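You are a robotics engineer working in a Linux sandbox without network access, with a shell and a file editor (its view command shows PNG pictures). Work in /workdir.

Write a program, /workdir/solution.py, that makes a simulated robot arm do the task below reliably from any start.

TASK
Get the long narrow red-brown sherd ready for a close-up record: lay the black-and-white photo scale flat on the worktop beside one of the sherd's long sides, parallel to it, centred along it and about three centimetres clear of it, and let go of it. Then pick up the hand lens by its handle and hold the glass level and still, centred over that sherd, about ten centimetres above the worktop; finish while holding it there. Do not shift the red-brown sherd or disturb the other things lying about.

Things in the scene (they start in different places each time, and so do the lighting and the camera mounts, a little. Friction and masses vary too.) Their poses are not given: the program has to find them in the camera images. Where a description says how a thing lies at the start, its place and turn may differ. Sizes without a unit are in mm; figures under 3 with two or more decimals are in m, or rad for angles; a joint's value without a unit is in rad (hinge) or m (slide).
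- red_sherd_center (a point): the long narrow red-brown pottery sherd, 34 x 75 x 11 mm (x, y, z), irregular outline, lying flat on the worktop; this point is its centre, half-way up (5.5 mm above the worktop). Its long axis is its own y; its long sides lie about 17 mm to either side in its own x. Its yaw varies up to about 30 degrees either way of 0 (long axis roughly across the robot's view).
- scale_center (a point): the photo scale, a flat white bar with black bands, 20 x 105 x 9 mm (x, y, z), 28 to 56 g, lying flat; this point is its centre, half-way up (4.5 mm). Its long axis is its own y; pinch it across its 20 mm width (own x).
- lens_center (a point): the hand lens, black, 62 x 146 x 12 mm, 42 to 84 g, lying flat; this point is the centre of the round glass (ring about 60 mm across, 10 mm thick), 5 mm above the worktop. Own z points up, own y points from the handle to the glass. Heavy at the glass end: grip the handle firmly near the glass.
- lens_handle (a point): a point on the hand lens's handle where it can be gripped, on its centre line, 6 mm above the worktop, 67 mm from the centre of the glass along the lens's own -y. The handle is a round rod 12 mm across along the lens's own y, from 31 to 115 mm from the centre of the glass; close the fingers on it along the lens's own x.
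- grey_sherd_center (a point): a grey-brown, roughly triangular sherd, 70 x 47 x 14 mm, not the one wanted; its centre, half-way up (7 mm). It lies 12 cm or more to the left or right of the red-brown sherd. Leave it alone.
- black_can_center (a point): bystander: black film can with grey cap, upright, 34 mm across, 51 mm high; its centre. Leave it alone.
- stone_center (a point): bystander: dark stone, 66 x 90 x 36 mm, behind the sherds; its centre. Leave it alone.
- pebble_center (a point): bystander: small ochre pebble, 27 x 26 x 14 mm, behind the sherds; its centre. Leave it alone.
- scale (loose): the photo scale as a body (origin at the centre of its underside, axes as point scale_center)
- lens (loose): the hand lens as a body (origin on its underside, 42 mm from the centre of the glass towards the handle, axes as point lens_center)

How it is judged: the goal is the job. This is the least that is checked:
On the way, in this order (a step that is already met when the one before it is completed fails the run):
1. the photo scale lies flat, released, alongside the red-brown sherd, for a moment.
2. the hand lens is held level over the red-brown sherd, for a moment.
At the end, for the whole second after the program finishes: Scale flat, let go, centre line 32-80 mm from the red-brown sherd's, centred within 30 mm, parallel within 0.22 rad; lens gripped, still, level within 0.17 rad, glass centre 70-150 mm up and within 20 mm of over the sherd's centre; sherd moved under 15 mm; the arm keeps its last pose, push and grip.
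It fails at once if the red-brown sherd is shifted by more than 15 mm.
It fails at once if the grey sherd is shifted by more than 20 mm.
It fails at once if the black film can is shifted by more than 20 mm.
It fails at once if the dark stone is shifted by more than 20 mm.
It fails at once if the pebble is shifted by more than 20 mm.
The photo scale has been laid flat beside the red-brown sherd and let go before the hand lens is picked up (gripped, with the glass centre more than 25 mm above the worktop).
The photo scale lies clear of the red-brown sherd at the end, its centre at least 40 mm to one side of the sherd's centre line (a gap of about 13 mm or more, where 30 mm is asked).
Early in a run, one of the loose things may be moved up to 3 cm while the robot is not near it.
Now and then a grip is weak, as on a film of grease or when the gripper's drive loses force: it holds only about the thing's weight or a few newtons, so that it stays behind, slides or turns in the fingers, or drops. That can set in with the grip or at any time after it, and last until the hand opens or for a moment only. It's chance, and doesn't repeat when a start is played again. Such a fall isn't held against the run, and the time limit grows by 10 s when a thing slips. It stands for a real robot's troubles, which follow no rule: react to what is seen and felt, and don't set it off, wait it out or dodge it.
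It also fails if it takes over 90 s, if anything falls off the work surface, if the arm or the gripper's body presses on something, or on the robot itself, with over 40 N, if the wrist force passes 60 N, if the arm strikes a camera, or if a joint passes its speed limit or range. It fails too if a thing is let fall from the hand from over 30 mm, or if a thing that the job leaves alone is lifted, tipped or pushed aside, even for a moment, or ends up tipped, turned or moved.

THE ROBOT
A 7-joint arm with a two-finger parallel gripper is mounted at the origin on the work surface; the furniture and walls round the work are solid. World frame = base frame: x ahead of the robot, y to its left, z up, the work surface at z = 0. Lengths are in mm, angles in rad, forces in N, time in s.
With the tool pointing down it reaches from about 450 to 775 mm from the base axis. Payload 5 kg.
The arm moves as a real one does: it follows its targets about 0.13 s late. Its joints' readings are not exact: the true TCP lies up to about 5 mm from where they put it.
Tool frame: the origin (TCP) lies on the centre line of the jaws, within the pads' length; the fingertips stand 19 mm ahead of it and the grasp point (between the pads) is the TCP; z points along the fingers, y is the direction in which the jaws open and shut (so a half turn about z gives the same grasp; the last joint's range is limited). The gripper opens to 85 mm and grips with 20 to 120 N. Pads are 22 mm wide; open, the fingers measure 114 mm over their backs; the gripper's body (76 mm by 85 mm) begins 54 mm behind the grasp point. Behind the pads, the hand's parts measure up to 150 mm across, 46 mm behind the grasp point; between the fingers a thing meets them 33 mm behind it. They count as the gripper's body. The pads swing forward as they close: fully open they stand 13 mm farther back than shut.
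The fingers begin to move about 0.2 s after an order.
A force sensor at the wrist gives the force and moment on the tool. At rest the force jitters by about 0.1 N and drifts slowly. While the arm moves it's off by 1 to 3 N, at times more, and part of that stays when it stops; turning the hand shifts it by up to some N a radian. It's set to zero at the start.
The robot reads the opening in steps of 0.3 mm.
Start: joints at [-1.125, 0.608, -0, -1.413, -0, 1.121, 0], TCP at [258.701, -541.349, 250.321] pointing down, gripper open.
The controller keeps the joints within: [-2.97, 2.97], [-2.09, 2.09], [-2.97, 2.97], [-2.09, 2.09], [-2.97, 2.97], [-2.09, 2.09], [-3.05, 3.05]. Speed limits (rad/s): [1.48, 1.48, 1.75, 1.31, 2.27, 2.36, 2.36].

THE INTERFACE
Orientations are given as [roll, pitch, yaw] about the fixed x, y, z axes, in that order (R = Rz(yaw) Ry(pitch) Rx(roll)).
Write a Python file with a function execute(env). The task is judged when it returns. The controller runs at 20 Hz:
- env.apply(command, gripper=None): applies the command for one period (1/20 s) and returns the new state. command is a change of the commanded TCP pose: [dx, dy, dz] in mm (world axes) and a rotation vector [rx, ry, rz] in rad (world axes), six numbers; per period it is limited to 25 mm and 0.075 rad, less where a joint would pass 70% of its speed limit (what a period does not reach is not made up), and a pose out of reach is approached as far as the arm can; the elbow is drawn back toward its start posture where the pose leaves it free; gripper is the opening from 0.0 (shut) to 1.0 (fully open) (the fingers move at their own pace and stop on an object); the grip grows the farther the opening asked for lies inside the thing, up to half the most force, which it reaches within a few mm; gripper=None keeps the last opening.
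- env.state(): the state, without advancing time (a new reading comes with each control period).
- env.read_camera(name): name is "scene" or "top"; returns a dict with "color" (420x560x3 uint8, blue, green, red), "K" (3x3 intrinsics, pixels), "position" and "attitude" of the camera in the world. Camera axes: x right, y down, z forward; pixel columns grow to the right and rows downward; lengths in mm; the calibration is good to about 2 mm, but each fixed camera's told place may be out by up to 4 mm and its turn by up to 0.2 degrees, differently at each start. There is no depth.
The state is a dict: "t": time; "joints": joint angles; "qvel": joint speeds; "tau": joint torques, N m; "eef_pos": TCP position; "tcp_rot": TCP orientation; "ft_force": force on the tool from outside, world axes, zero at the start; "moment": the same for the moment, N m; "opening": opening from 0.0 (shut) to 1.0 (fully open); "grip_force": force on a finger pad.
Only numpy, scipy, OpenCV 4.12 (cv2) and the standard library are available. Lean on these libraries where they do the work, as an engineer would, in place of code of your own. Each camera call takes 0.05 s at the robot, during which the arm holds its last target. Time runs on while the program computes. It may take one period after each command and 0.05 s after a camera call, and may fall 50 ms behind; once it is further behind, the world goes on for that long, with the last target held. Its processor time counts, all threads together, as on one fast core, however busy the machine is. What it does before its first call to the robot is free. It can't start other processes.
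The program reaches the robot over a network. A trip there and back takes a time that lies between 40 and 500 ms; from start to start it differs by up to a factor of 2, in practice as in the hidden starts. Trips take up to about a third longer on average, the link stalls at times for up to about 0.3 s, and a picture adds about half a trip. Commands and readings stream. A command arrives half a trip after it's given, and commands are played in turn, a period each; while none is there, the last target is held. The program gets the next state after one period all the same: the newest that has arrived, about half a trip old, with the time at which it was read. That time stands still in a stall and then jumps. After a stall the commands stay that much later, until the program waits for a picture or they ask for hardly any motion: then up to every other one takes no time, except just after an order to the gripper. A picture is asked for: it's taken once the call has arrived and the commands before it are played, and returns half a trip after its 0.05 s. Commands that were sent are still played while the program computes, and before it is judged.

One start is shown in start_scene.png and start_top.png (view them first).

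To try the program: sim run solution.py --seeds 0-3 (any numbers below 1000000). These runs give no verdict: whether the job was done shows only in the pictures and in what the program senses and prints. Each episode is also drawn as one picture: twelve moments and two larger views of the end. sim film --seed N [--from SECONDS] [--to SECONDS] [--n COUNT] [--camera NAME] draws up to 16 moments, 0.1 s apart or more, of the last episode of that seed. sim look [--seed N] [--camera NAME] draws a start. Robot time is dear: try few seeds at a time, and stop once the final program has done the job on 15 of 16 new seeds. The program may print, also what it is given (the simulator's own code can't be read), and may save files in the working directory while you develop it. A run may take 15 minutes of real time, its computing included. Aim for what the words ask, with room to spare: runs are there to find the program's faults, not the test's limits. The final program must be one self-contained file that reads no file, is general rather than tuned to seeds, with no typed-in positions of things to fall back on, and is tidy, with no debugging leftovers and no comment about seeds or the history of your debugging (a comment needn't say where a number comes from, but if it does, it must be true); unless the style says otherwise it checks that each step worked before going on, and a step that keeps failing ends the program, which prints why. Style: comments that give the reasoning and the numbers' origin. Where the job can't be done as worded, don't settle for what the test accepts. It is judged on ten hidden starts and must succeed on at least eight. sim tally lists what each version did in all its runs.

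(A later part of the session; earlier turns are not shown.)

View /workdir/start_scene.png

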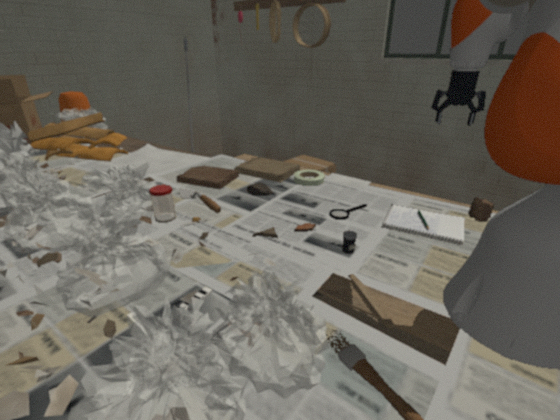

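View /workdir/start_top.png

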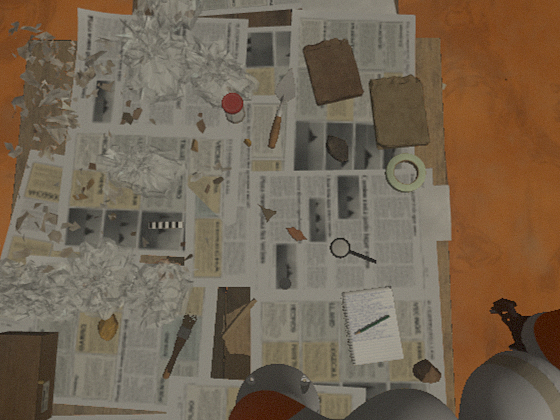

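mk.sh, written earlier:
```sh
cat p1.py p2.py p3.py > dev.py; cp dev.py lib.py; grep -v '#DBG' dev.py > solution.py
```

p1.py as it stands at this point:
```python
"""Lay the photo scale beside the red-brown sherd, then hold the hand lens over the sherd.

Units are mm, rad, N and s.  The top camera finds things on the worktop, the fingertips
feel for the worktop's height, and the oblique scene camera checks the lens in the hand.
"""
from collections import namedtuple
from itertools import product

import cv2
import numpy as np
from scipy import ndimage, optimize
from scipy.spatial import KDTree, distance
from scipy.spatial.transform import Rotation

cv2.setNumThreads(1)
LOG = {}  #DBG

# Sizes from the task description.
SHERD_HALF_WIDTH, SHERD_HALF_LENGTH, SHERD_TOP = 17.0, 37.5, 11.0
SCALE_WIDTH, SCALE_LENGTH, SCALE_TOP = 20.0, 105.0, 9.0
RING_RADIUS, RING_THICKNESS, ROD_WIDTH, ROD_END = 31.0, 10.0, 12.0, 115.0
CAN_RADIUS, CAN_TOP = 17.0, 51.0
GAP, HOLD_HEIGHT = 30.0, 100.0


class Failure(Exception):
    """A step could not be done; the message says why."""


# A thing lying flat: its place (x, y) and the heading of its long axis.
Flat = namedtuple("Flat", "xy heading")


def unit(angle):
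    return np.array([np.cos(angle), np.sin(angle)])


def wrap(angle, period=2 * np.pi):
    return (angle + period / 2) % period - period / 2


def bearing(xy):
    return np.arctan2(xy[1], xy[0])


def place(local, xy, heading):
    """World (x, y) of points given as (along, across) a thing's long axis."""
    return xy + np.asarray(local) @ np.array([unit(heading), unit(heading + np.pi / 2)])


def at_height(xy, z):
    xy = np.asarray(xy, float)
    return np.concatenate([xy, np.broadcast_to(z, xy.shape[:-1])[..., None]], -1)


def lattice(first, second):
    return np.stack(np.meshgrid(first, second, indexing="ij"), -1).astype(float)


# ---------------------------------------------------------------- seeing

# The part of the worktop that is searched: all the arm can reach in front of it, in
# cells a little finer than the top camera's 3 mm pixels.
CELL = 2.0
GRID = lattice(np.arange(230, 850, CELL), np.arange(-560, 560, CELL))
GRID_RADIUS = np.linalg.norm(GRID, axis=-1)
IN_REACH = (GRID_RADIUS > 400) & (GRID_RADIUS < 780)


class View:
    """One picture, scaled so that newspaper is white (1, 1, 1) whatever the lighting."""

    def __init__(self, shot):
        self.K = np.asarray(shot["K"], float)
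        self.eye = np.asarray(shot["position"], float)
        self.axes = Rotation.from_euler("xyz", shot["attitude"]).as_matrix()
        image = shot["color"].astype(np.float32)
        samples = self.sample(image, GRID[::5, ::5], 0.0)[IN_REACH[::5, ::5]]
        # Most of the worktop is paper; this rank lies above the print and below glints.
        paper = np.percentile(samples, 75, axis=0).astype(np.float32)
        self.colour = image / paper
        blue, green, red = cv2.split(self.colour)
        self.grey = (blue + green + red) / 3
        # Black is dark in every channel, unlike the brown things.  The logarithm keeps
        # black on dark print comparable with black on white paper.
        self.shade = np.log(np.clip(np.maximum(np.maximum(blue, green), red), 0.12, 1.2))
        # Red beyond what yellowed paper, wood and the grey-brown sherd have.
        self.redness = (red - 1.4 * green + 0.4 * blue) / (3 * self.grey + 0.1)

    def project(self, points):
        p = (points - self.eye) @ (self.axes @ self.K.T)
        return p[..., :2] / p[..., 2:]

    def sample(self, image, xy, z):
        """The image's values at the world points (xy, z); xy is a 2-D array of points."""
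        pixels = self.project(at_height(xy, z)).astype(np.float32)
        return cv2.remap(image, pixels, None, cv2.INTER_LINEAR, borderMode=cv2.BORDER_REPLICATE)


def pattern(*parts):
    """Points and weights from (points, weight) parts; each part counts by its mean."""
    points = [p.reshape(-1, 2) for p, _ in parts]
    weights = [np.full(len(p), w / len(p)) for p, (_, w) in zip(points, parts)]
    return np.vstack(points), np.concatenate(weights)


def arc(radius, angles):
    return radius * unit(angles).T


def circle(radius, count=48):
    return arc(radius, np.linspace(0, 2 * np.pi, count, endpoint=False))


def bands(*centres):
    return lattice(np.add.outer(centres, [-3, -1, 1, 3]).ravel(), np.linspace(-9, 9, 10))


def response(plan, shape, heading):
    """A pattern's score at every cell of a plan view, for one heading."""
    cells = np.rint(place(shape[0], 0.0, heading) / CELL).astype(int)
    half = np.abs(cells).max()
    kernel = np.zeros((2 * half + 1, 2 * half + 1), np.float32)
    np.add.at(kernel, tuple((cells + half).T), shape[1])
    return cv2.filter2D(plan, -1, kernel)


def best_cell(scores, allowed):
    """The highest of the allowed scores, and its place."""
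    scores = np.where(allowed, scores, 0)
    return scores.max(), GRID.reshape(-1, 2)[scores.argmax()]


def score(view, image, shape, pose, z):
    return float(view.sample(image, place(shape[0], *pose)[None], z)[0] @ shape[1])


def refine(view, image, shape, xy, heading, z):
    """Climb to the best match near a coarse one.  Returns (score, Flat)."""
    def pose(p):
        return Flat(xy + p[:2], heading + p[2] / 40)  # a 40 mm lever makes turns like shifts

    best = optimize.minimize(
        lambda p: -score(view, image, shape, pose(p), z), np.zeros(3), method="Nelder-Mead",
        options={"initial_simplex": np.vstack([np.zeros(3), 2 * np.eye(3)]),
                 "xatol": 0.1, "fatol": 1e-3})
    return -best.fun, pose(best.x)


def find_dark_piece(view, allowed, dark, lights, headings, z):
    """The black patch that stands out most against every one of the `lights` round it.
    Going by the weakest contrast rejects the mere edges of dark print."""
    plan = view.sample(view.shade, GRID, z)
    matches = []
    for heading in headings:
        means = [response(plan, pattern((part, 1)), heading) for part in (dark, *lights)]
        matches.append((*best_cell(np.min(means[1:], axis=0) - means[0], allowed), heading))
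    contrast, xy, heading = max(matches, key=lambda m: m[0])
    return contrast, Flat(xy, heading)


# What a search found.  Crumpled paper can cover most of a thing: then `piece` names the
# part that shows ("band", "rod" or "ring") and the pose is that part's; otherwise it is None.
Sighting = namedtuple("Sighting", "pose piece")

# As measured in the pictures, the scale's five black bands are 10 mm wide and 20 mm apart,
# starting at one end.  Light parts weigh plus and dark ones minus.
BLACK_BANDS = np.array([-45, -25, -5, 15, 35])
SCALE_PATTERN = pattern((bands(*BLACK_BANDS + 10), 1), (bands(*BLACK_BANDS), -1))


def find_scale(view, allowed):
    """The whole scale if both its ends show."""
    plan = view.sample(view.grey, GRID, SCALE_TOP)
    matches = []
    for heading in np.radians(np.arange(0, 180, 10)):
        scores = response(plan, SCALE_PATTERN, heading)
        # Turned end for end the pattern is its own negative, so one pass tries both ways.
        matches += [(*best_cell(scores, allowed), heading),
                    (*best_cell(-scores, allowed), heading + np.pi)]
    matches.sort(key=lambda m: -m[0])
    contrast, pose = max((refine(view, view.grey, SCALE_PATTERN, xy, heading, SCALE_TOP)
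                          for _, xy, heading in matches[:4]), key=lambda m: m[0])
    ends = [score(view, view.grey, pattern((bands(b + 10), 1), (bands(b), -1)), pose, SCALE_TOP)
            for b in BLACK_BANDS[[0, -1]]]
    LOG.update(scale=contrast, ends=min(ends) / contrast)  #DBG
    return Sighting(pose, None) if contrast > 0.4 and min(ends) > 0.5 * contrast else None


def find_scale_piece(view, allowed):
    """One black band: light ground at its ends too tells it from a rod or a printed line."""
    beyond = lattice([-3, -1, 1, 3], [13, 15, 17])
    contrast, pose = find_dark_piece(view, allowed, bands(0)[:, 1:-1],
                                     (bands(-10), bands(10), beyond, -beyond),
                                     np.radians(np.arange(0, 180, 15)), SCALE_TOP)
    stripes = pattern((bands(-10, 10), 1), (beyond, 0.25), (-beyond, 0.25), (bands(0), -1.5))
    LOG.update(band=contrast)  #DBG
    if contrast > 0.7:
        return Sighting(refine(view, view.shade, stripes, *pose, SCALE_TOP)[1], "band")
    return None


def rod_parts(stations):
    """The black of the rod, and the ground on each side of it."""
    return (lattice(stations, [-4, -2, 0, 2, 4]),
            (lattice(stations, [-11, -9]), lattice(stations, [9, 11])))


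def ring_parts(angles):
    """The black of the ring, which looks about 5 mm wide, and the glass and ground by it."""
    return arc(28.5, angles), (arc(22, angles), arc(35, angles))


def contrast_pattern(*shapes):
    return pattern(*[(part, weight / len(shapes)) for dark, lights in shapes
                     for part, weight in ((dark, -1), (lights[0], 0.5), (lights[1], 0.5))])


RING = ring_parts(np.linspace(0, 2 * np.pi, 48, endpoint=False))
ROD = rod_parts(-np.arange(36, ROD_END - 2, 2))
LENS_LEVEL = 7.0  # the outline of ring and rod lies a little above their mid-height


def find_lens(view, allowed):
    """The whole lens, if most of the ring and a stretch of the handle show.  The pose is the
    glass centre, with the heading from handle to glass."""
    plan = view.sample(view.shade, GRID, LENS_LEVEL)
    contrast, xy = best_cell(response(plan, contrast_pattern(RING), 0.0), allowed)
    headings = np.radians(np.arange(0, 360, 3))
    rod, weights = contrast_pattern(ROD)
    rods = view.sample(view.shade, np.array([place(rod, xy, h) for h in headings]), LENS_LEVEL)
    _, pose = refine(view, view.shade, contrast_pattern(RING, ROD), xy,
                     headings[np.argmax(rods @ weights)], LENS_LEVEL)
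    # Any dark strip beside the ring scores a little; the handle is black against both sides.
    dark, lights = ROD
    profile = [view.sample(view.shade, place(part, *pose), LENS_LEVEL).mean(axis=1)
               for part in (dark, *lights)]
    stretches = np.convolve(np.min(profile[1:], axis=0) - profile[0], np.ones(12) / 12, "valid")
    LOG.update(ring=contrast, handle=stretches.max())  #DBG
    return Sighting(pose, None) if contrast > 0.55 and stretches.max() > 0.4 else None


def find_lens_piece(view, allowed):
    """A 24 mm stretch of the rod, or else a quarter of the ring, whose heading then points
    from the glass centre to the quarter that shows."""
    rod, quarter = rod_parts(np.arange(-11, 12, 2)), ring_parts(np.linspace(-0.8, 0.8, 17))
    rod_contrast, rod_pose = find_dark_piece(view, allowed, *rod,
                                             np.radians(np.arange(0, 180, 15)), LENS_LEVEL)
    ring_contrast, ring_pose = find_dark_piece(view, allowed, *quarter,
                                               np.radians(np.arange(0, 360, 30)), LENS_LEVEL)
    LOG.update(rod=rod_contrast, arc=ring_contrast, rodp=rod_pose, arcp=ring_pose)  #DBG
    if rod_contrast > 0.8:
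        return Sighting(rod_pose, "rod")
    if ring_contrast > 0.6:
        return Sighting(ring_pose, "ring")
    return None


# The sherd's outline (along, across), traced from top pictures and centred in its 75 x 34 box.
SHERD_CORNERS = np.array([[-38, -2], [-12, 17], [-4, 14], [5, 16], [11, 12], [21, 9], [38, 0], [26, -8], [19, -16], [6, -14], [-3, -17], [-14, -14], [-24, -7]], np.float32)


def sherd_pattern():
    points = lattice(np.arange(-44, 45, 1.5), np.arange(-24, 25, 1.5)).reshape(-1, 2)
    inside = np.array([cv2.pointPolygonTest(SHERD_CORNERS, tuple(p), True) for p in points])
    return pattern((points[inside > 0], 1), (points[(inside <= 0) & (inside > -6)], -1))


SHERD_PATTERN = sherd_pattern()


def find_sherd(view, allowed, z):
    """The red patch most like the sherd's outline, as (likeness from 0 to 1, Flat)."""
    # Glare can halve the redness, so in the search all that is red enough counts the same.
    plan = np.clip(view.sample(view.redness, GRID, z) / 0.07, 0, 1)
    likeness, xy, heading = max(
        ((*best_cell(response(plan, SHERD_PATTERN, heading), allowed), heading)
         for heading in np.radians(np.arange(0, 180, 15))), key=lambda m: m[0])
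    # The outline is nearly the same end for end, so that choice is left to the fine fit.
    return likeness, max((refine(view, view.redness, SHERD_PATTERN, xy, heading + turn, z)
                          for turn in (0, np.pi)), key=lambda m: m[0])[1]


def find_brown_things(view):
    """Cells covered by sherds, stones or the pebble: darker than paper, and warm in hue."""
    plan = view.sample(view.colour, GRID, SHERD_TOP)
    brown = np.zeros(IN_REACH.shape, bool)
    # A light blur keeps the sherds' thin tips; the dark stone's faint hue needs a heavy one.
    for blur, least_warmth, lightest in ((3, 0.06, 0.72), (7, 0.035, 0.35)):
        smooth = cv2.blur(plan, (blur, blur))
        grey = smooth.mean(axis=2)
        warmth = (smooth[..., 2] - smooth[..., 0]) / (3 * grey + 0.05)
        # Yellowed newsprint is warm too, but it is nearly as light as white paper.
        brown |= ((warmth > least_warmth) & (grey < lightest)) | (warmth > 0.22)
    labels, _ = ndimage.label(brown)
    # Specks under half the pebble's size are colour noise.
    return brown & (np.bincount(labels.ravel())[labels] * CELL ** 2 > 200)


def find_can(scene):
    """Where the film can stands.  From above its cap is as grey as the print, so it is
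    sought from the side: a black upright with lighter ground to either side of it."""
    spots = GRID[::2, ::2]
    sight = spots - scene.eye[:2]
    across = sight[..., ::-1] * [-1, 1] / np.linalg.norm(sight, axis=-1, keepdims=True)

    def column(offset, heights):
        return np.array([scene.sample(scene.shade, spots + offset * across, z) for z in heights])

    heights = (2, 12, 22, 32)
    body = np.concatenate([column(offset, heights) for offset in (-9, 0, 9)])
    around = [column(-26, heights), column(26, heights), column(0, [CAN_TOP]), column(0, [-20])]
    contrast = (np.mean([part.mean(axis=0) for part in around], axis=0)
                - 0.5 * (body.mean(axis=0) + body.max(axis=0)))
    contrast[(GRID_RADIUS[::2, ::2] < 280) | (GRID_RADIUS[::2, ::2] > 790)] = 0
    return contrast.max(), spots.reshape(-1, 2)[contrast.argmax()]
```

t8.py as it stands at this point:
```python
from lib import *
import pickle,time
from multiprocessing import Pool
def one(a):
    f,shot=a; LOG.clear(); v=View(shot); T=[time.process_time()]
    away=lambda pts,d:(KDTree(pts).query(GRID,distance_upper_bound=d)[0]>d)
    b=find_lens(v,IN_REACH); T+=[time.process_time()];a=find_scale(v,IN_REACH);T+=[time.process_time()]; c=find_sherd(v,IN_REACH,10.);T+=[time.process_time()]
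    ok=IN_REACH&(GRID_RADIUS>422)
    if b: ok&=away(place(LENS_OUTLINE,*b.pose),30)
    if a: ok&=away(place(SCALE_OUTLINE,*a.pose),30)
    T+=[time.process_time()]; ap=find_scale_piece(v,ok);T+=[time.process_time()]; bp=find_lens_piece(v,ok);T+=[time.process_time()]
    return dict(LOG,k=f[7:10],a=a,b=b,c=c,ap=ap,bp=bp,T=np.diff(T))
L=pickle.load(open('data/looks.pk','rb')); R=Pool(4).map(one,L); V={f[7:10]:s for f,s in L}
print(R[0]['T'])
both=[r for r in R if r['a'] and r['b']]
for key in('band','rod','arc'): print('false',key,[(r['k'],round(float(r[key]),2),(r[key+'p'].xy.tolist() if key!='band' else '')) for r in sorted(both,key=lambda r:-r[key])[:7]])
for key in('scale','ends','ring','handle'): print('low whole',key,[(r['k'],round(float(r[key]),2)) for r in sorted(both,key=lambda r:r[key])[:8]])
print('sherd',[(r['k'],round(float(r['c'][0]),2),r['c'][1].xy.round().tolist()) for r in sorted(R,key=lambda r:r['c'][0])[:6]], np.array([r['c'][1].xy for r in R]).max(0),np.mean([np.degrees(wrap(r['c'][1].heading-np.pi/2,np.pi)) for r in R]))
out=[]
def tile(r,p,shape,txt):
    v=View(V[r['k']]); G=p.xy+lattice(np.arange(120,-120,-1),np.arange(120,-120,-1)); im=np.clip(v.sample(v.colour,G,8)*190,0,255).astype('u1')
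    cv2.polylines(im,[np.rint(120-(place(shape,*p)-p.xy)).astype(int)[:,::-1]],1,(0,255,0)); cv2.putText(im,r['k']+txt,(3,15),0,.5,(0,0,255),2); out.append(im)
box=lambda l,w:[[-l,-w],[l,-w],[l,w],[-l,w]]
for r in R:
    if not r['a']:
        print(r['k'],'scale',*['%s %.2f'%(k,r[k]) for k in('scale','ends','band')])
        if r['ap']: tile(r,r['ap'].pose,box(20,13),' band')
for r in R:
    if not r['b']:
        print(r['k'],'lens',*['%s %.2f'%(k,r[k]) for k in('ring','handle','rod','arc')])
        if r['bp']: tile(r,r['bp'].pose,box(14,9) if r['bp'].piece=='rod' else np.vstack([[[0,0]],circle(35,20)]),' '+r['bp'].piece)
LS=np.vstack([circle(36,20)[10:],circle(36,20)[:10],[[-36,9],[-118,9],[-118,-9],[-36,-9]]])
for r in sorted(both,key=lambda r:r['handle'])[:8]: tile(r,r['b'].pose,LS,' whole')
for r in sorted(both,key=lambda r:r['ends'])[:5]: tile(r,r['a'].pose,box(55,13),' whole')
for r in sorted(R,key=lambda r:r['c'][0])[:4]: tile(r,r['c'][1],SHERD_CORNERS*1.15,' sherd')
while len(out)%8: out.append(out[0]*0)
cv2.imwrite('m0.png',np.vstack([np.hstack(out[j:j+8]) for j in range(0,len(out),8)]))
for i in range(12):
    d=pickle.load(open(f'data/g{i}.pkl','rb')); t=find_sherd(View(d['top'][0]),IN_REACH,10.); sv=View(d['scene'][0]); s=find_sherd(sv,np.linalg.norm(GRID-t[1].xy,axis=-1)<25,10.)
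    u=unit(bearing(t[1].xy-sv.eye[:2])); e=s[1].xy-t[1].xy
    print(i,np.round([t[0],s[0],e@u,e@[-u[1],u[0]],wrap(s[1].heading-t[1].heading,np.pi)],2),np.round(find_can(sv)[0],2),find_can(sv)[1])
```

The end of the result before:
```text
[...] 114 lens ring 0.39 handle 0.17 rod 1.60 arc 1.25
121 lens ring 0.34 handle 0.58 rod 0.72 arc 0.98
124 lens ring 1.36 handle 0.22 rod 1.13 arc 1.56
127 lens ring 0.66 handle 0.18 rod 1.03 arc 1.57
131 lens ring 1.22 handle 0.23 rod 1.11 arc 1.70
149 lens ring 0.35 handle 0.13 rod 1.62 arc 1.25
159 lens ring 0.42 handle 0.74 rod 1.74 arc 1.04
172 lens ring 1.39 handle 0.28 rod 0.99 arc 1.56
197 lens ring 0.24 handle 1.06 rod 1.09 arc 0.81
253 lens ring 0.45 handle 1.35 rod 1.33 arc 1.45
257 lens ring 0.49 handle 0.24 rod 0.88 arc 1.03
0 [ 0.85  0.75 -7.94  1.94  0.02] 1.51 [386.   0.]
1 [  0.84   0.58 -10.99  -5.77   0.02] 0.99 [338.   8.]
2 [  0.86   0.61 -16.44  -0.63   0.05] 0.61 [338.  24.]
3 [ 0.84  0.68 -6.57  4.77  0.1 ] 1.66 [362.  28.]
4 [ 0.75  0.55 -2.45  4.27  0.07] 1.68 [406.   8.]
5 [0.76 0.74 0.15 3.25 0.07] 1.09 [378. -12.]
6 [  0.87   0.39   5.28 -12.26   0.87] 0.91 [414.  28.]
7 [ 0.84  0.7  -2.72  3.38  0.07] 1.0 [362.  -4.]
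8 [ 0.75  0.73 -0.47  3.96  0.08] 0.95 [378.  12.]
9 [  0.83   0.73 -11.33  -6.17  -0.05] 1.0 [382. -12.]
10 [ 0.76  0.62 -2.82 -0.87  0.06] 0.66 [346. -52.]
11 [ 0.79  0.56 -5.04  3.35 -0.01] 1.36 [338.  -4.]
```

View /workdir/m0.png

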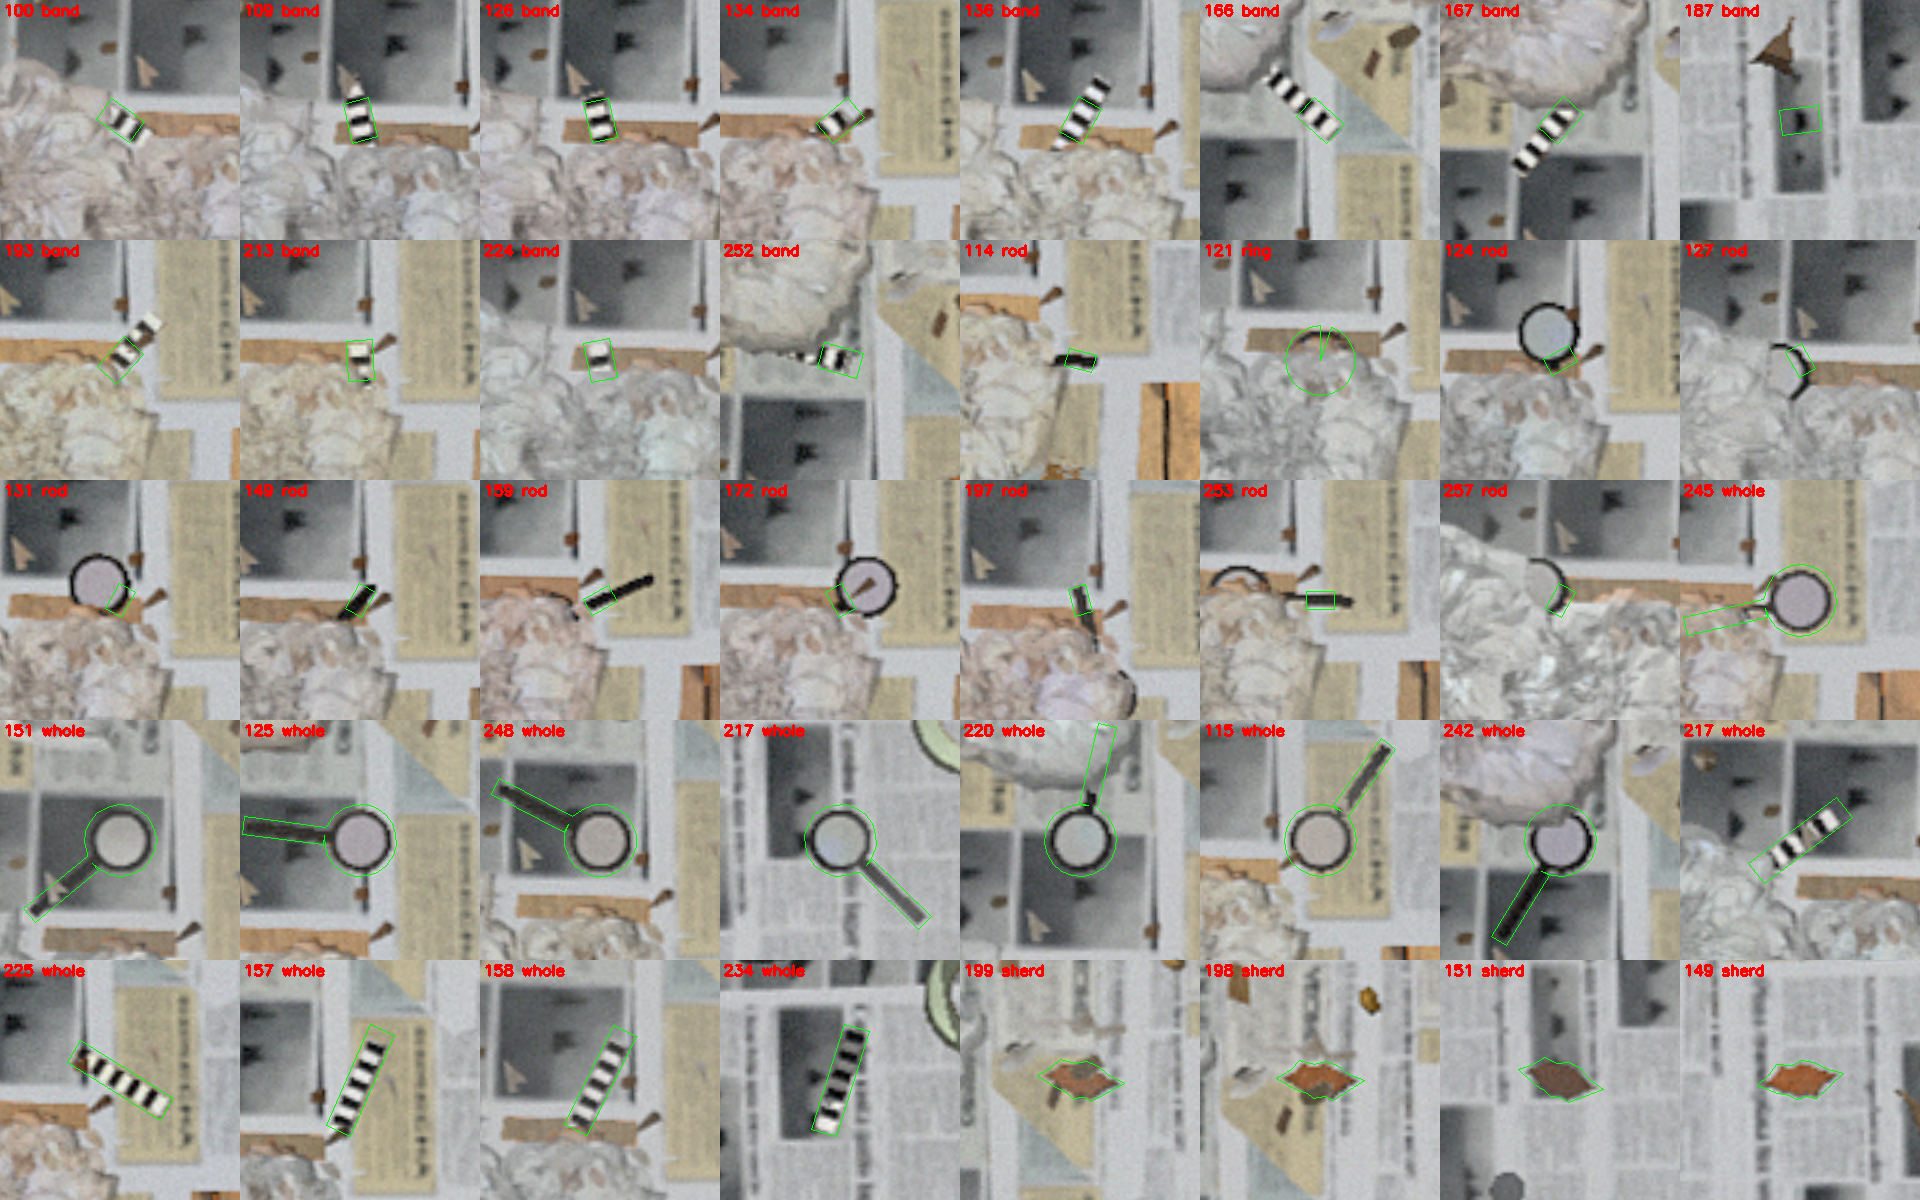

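```bash
cd /workdir; python3 - <<'E'
s=open('p1.py').read()
def rep(a,b):
    global s
    assert a in s,a
    s=s.replace(a,b)
def between(a,b,new):
    global s
    i=s.index(a); j=s.index(b,i); s=s[:i]+new+s[j:]
between("        # Black is dark in every","        # Red beyond",'''        # Black is dark in every channel, unlike the brown things.
        self.value = np.clip(np.maximum(np.maximum(blue, green), red), 0.12, 1.1)
        # The logarithm keeps black on dark print comparable with black on white paper.
        self.shade = np.log(self.value)
        # The root is a middle way: white bands still count, also in the arm's shadow.
        self.tone = np.sqrt(self.grey)
''')
between("def find_dark_piece","# What a search",'''def find_dark_piece(view, allowed, darks, lights, headings, z):
    """The place where all the `darks` are darkest against all the `lights`.
    Going by the weakest of these contrasts rejects mere edges and thin lines of print."""
    plan = view.sample(view.value, GRID, z)
    matches = []
    for heading in headings:
        dark, light = ([response(plan, pattern((part, 1)), heading) for part in parts]
                       for parts in (darks, lights))
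        matches.append((*best_cell(np.min(light, axis=0) - np.max(dark, axis=0), allowed), heading))
    contrast, xy, heading = max(matches, key=lambda m: m[0])
    return contrast, Flat(xy, heading)


''')
rep('("band", "rod" or "ring") and the pose is that part\'s; otherwise it is None.','("band", "rod", "ring" or "arc") and the pose is that part\'s; else it is None.')
i=s.index("def find_scale(");j=s.index("def find_scale_piece"); s=s[:i]+s[i:j].replace("view.grey","view.tone").replace("contrast > 0.4 and min(ends) > 0.5","contrast > 0.28 and min(ends) > 0.55")+s[j:]
between("    contrast, pose = find_dark_piece(view, allowed, bands(0)","def rod_parts",'''    contrast, pose = find_dark_piece(view, allowed, [bands(0)[:, 1:5], bands(0)[:, 5:9]],
                                     [bands(-10), bands(10)],
                                     np.radians(np.arange(0, 180, 15)), SCALE_TOP)
    stripes = pattern((bands(-10, 10), 1), (beyond, 0.25), (-beyond, 0.25), (bands(0), -1.5))
    LOG.update(band=contrast, bandp=pose)  #DBG
    if contrast > 0.45:
        return Sighting(refine(view, view.value, stripes, *pose, SCALE_TOP)[1], "band")
    return None


''')
rep('''    return Sighting(pose, None) if contrast > 0.55 and stretches.max() > 0.4 else None
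''','''    if contrast > 0.5 and stretches.max() > 0.4:
        return Sighting(pose, None)
    return Sighting(Flat(xy, 0.0), "ring") if contrast > 0.75 else None
''')
between("    rod, quarter = rod_parts","# The sherd's outline",'''    rod, sides = rod_parts(np.arange(-11, 12, 2))
    rod_contrast, rod_pose = find_dark_piece(view, allowed, [rod[:, :2], rod[:, 3:]], sides,
                                             np.radians(np.arange(0, 180, 15)), LENS_LEVEL)
    quarter, sides = ring_parts(np.linspace(-0.8, 0.8, 18))
    arc_contrast, arc_pose = find_dark_piece(view, allowed, np.split(quarter, 3), sides,
                                             np.radians(np.arange(0, 360, 30)), LENS_LEVEL)
    LOG.update(rod=rod_contrast, arc=arc_contrast, rodp=rod_pose, arcp=arc_pose)  #DBG
    if max(rod_contrast, arc_contrast) < 0.3:
        return None
    return Sighting(rod_pose, "rod") if rod_contrast > arc_contrast else Sighting(arc_pose, "arc")


''')
open('p1.py','w').write(s)
s=open('t8.py').read()
rep("if b: ok&=away(place(LENS_OUTLINE,*b.pose),30)","if b and not b.piece: ok&=away(place(LENS_OUTLINE,*b.pose),35)")
rep("(r[key+'p'].xy.tolist() if key!='band' else '')","r[key+'p'].xy.tolist()")
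rep("both=[r for r in R if r['a'] and r['b']]","both=[r for r in R if r['a'] and r['b'] and not r['b'].piece]\nprint([r['k'] for r in R if r['b'] and r['b'].piece])")
s=s[:s.index("for i in range(12)")]
open('t8.py','w').write(s)
E
sh mk.sh; python3 t8.py
```

View /workdir/m0.png

```text
[0.02185357 0.17001056 0.10338319 0.01831224 0.19245611 0.76566214]
['124', '131', '172']
false band [('234', 0.58, [426.0, 266.0]), ('205', 0.57, [426.0, 266.0]), ('117', 0.56, [426.0, 268.0]), ('189', 0.56, [650.0, -342.0]), ('106', 0.55, [426.0, 266.0]), ('170', 0.54, [428.0, 264.0]), ('233', 0.53, [426.0, 266.0])]
false rod [('106', 0.49, [424.0, 270.0]), ('205', 0.48, [424.0, 270.0]), ('117', 0.48, [426.0, 268.0]), ('111', 0.48, [426.0, 268.0]), ('164', 0.47, [424.0, 270.0]), ('230', 0.47, [424.0, 270.0]), ('234', 0.47, [424.0, 270.0])]
false arc [('144', 0.57, [230.0, 508.0]), ('200', 0.55, [230.0, 508.0]), ('189', 0.53, [676.0, -356.0]), ('150', 0.53, [230.0, 506.0]), ('155', 0.52, [230.0, 504.0]), ('118', 0.52, [230.0, 506.0]), ('236', 0.52, [230.0, 506.0])]
low whole scale [('173', 0.33), ('116', 0.33), ('177', 0.36), ('214', 0.37), ('235', 0.39), ('190', 0.39), ('158', 0.4), ('199', 0.4)]
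low whole ends [('137', 0.64), ('225', 0.66), ('177', 0.78), ('158', 0.79), ('157', 0.82), ('215', 0.84), ('180', 0.85), ('234', 0.86)]
low whole ring [('135', 0.56), ('105', 0.81), ('222', 0.81), ('151', 0.82), ('219', 0.84), ('199', 0.84), ('229', 0.86), ('158', 0.9)]
low whole handle [('245', 0.46), ('151', 0.58), ('125', 0.63), ('248', 0.65), ('220', 0.81), ('115', 0.88), ('242', 0.91), ('222', 0.91)]
sherd [('199', 0.59, [648.0, 194.0]), ('198', 0.7, [675.0, 186.0]), ('151', 0.72, [495.0, -120.0]), ('149', 0.74, [573.0, 11.0]), ('248', 0.76, [691.0, 123.0]), ('154', 0.76, [545.0, 50.0])] [705.14513704 195.09301162] -0.056340996700701584
100 scale scale 0.19 ends 0.36 band 0.62
109 scale scale 0.38 ends 0.25 band 0.70
126 scale scale 0.31 ends 0.12 band 0.70
134 scale scale 0.17 ends 0.40 band 0.63
136 scale scale 0.45 ends 0.25 band 0.71
166 scale scale 0.49 ends 0.34 band 0.73
167 scale scale 0.44 ends 0.38 band 0.69
187 scale scale 0.18 ends -0.01 band 0.57
193 scale scale 0.21 ends -0.11 band 0.47
213 scale scale 0.14 ends 0.18 band 0.51
217 scale scale 0.37 ends 0.52 band 0.74
224 scale scale 0.16 ends 0.50 band 0.61
252 scale scale 0.24 ends 0.10 band 0.52
114 lens ring 0.39 handle 0.17 rod 0.69 arc 0.59
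121 lens ring 0.34 handle 0.57 rod 0.41 arc 0.42
127 lens ring 0.66 handle 0.18 rod 0.41 arc 0.61
149 lens ring 0.35 handle 0.13 rod 0.64 arc 0.47
159 lens ring 0.42 handle 0.74 rod 0.76 arc 0.45
197 lens ring 0.24 handle 1.05 rod 0.61 arc 0.45
253 lens ring 0.45 handle 1.35 rod 0.62 arc 0.67
257 lens ring 0.49 handle 0.24 rod 0.44 arc 0.51
```

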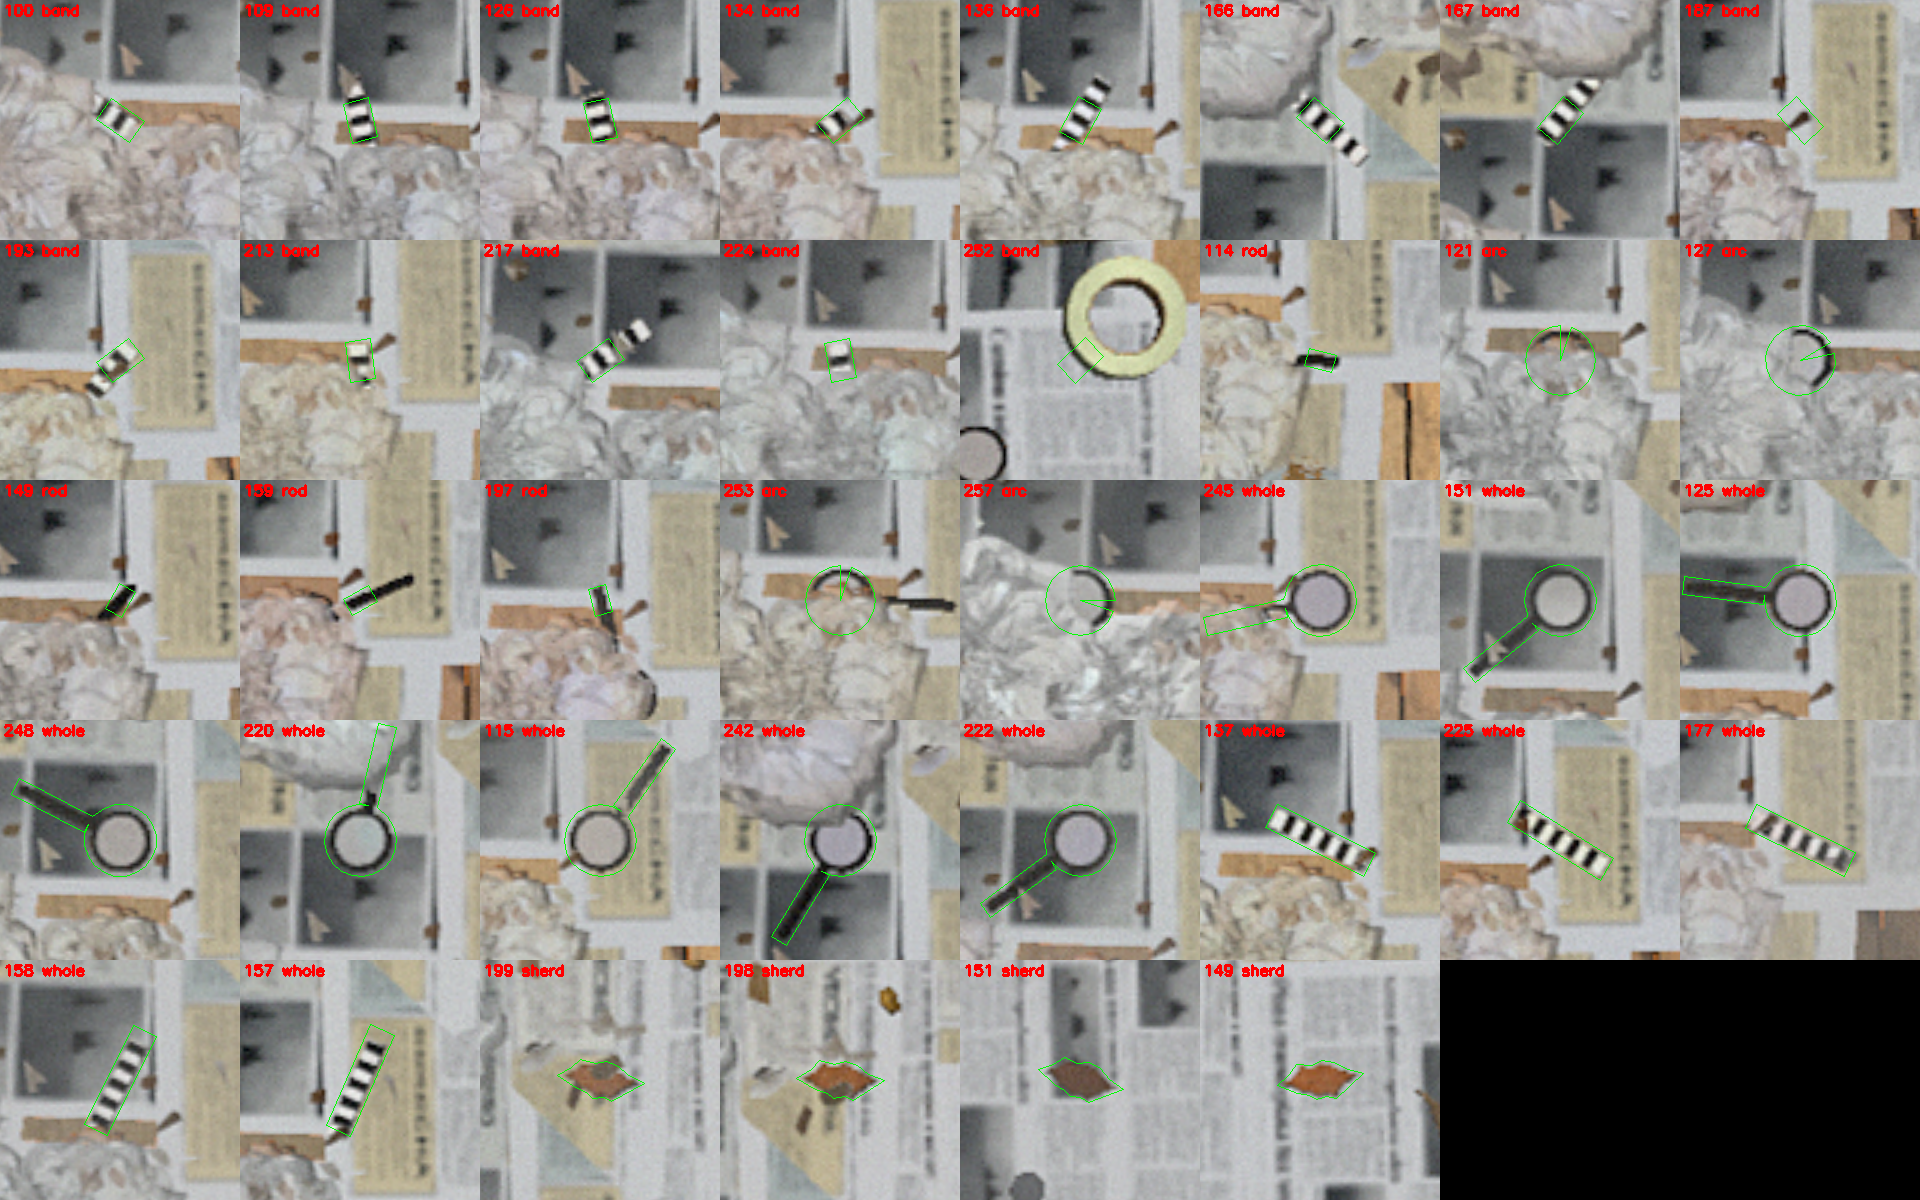

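```bash
cd /workdir; cat > ed.py <<'E'
class F:
    def __init__(s,p): s.p=p; s.s=open(p).read()
    def rep(s,a,b):
        assert a in s.s,a
        s.s=s.s.replace(a,b)
    def between(s,a,b,new):
        i=s.s.index(a); j=s.s.index(b,i); s.s=s.s[:i]+new+s.s[j:]
    def save(s): open(s.p,'w').write(s.s)
E
python3 - <<'E'
from ed import F
f=F('p1.py')
f.between("def find_dark_piece","    contrast, xy, heading = max(matches",'''def find_dark_piece(view, allowed, darks, lights, headings, z, white=False):
    """The place where all the `darks` are darkest against all the `lights`.
    Going by the weakest of these contrasts rejects mere edges and thin lines of print."""
    blue, _, red = cv2.split(view.sample(view.colour, GRID, z))
    value = view.sample(view.value, GRID, z)
    # Stray brown shards are nearly as dark as the black parts, so warmth counts against them.
    dark_plan = value + np.clip(red - blue, 0, None)
    light_plan = np.minimum(value, blue) if white else value
    matches = []
    for heading in headings:
        dark, light = ([response(plan, pattern((part, 1)), heading) for part in parts]
                       for plan, parts in ((dark_plan, darks), (light_plan, lights)))
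        matches.append((*best_cell(np.min(light, axis=0) - np.max(dark, axis=0), allowed), heading))
''')
f.rep("np.radians(np.arange(0, 180, 15)), SCALE_TOP)","np.radians(np.arange(0, 180, 15)), SCALE_TOP, white=True)")
f.rep('"""One black band: light ground at its ends too tells it from a rod or a printed line."""','"""One black band between two white ones."""')
f.rep('''    beyond = lattice([-3, -1, 1, 3], [13, 15, 17])
''','')
f.rep("    stripes = pattern(","    # The ground beyond the band's ends centres the fit across the scale.\n    beyond = lattice([-3, -1, 1, 3], [13, 15, 17])\n    stripes = pattern(")
f.rep("if contrast > 0.45:","if contrast > 0.3:")
f.rep("max(rod_contrast, arc_contrast) < 0.3","max(rod_contrast, arc_contrast) < 0.2")
f.rep("    return Sighting(rod_pose, \"rod\") if rod_contrast > arc_contrast else Sighting(arc_pose, \"arc\")","""    # The rod is the surer grip, so it wins a close call.
    if rod_contrast > 0.9 * arc_contrast:
        return Sighting(rod_pose, "rod")
    return Sighting(arc_pose, "arc")""")
f.rep("contrast > 0.28 and","contrast > 0.25 and")
f.save()
E
sh mk.sh; python3 t8.py
```

View /workdir/m0.png

```text
[0.02729558 0.18995014 0.11910623 0.02020757 0.23182557 0.9188901 ]
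['124', '131', '172']
false band [('234', 0.49, [426.0, 266.0]), ('117', 0.49, [426.0, 268.0]), ('205', 0.47, [426.0, 266.0]), ('111', 0.46, [426.0, 268.0]), ('243', 0.45, [648.0, -344.0]), ('120', 0.45, [710.0, -322.0]), ('201', 0.45, [708.0, -324.0])]
false rod [('106', 0.43, [424.0, 270.0]), ('234', 0.43, [424.0, 270.0]), ('117', 0.42, [426.0, 268.0]), ('205', 0.42, [426.0, 266.0]), ('179', 0.41, [332.0, -332.0]), ('115', 0.41, [628.0, -260.0]), ('101', 0.4, [632.0, -260.0])]
false arc [('189', 0.49, [676.0, -356.0]), ('240', 0.48, [664.0, -368.0]), ('178', 0.43, [676.0, -356.0]), ('230', 0.43, [676.0, -356.0]), ('188', 0.43, [676.0, -356.0]), ('168', 0.41, [676.0, -356.0]), ('101', 0.41, [676.0, -356.0])]
low whole scale [('173', 0.33), ('116', 0.33), ('177', 0.36), ('214', 0.37), ('235', 0.39), ('190', 0.39), ('158', 0.4), ('199', 0.4)]
low whole ends [('137', 0.64), ('225', 0.66), ('177', 0.78), ('158', 0.79), ('157', 0.82), ('215', 0.84), ('180', 0.85), ('234', 0.86)]
low whole ring [('135', 0.56), ('105', 0.81), ('222', 0.81), ('151', 0.82), ('219', 0.84), ('199', 0.84), ('229', 0.86), ('158', 0.9)]
low whole handle [('245', 0.46), ('151', 0.58), ('125', 0.63), ('248', 0.65), ('220', 0.81), ('115', 0.88), ('242', 0.91), ('222', 0.91)]
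sherd [('199', 0.59, [648.0, 194.0]), ('198', 0.7, [675.0, 186.0]), ('151', 0.72, [495.0, -120.0]), ('149', 0.74, [573.0, 11.0]), ('248', 0.76, [691.0, 123.0]), ('154', 0.76, [545.0, 50.0])] [705.14513704 195.09301162] -0.056340996700701584
100 scale scale 0.19 ends 0.36 band 0.57
109 scale scale 0.38 ends 0.25 band 0.68
126 scale scale 0.31 ends 0.12 band 0.67
134 scale scale 0.17 ends 0.40 band 0.59
136 scale scale 0.45 ends 0.25 band 0.68
166 scale scale 0.49 ends 0.34 band 0.71
167 scale scale 0.44 ends 0.38 band 0.67
187 scale scale 0.18 ends -0.01 band 0.46
193 scale scale 0.21 ends -0.11 band 0.39
213 scale scale 0.14 ends 0.18 band 0.38
217 scale scale 0.37 ends 0.52 band 0.73
224 scale scale 0.16 ends 0.50 band 0.59
252 scale scale 0.24 ends 0.10 band 0.45
114 lens ring 0.39 handle 0.17 rod 0.65 arc 0.35
121 lens ring 0.34 handle 0.57 rod 0.33 arc 0.31
127 lens ring 0.66 handle 0.18 rod 0.41 arc 0.59
149 lens ring 0.35 handle 0.13 rod 0.61 arc 0.34
159 lens ring 0.42 handle 0.74 rod 0.74 arc 0.39
197 lens ring 0.24 handle 1.05 rod 0.57 arc 0.32
253 lens ring 0.45 handle 1.35 rod 0.58 arc 0.64
257 lens ring 0.49 handle 0.24 rod 0.40 arc 0.50
```

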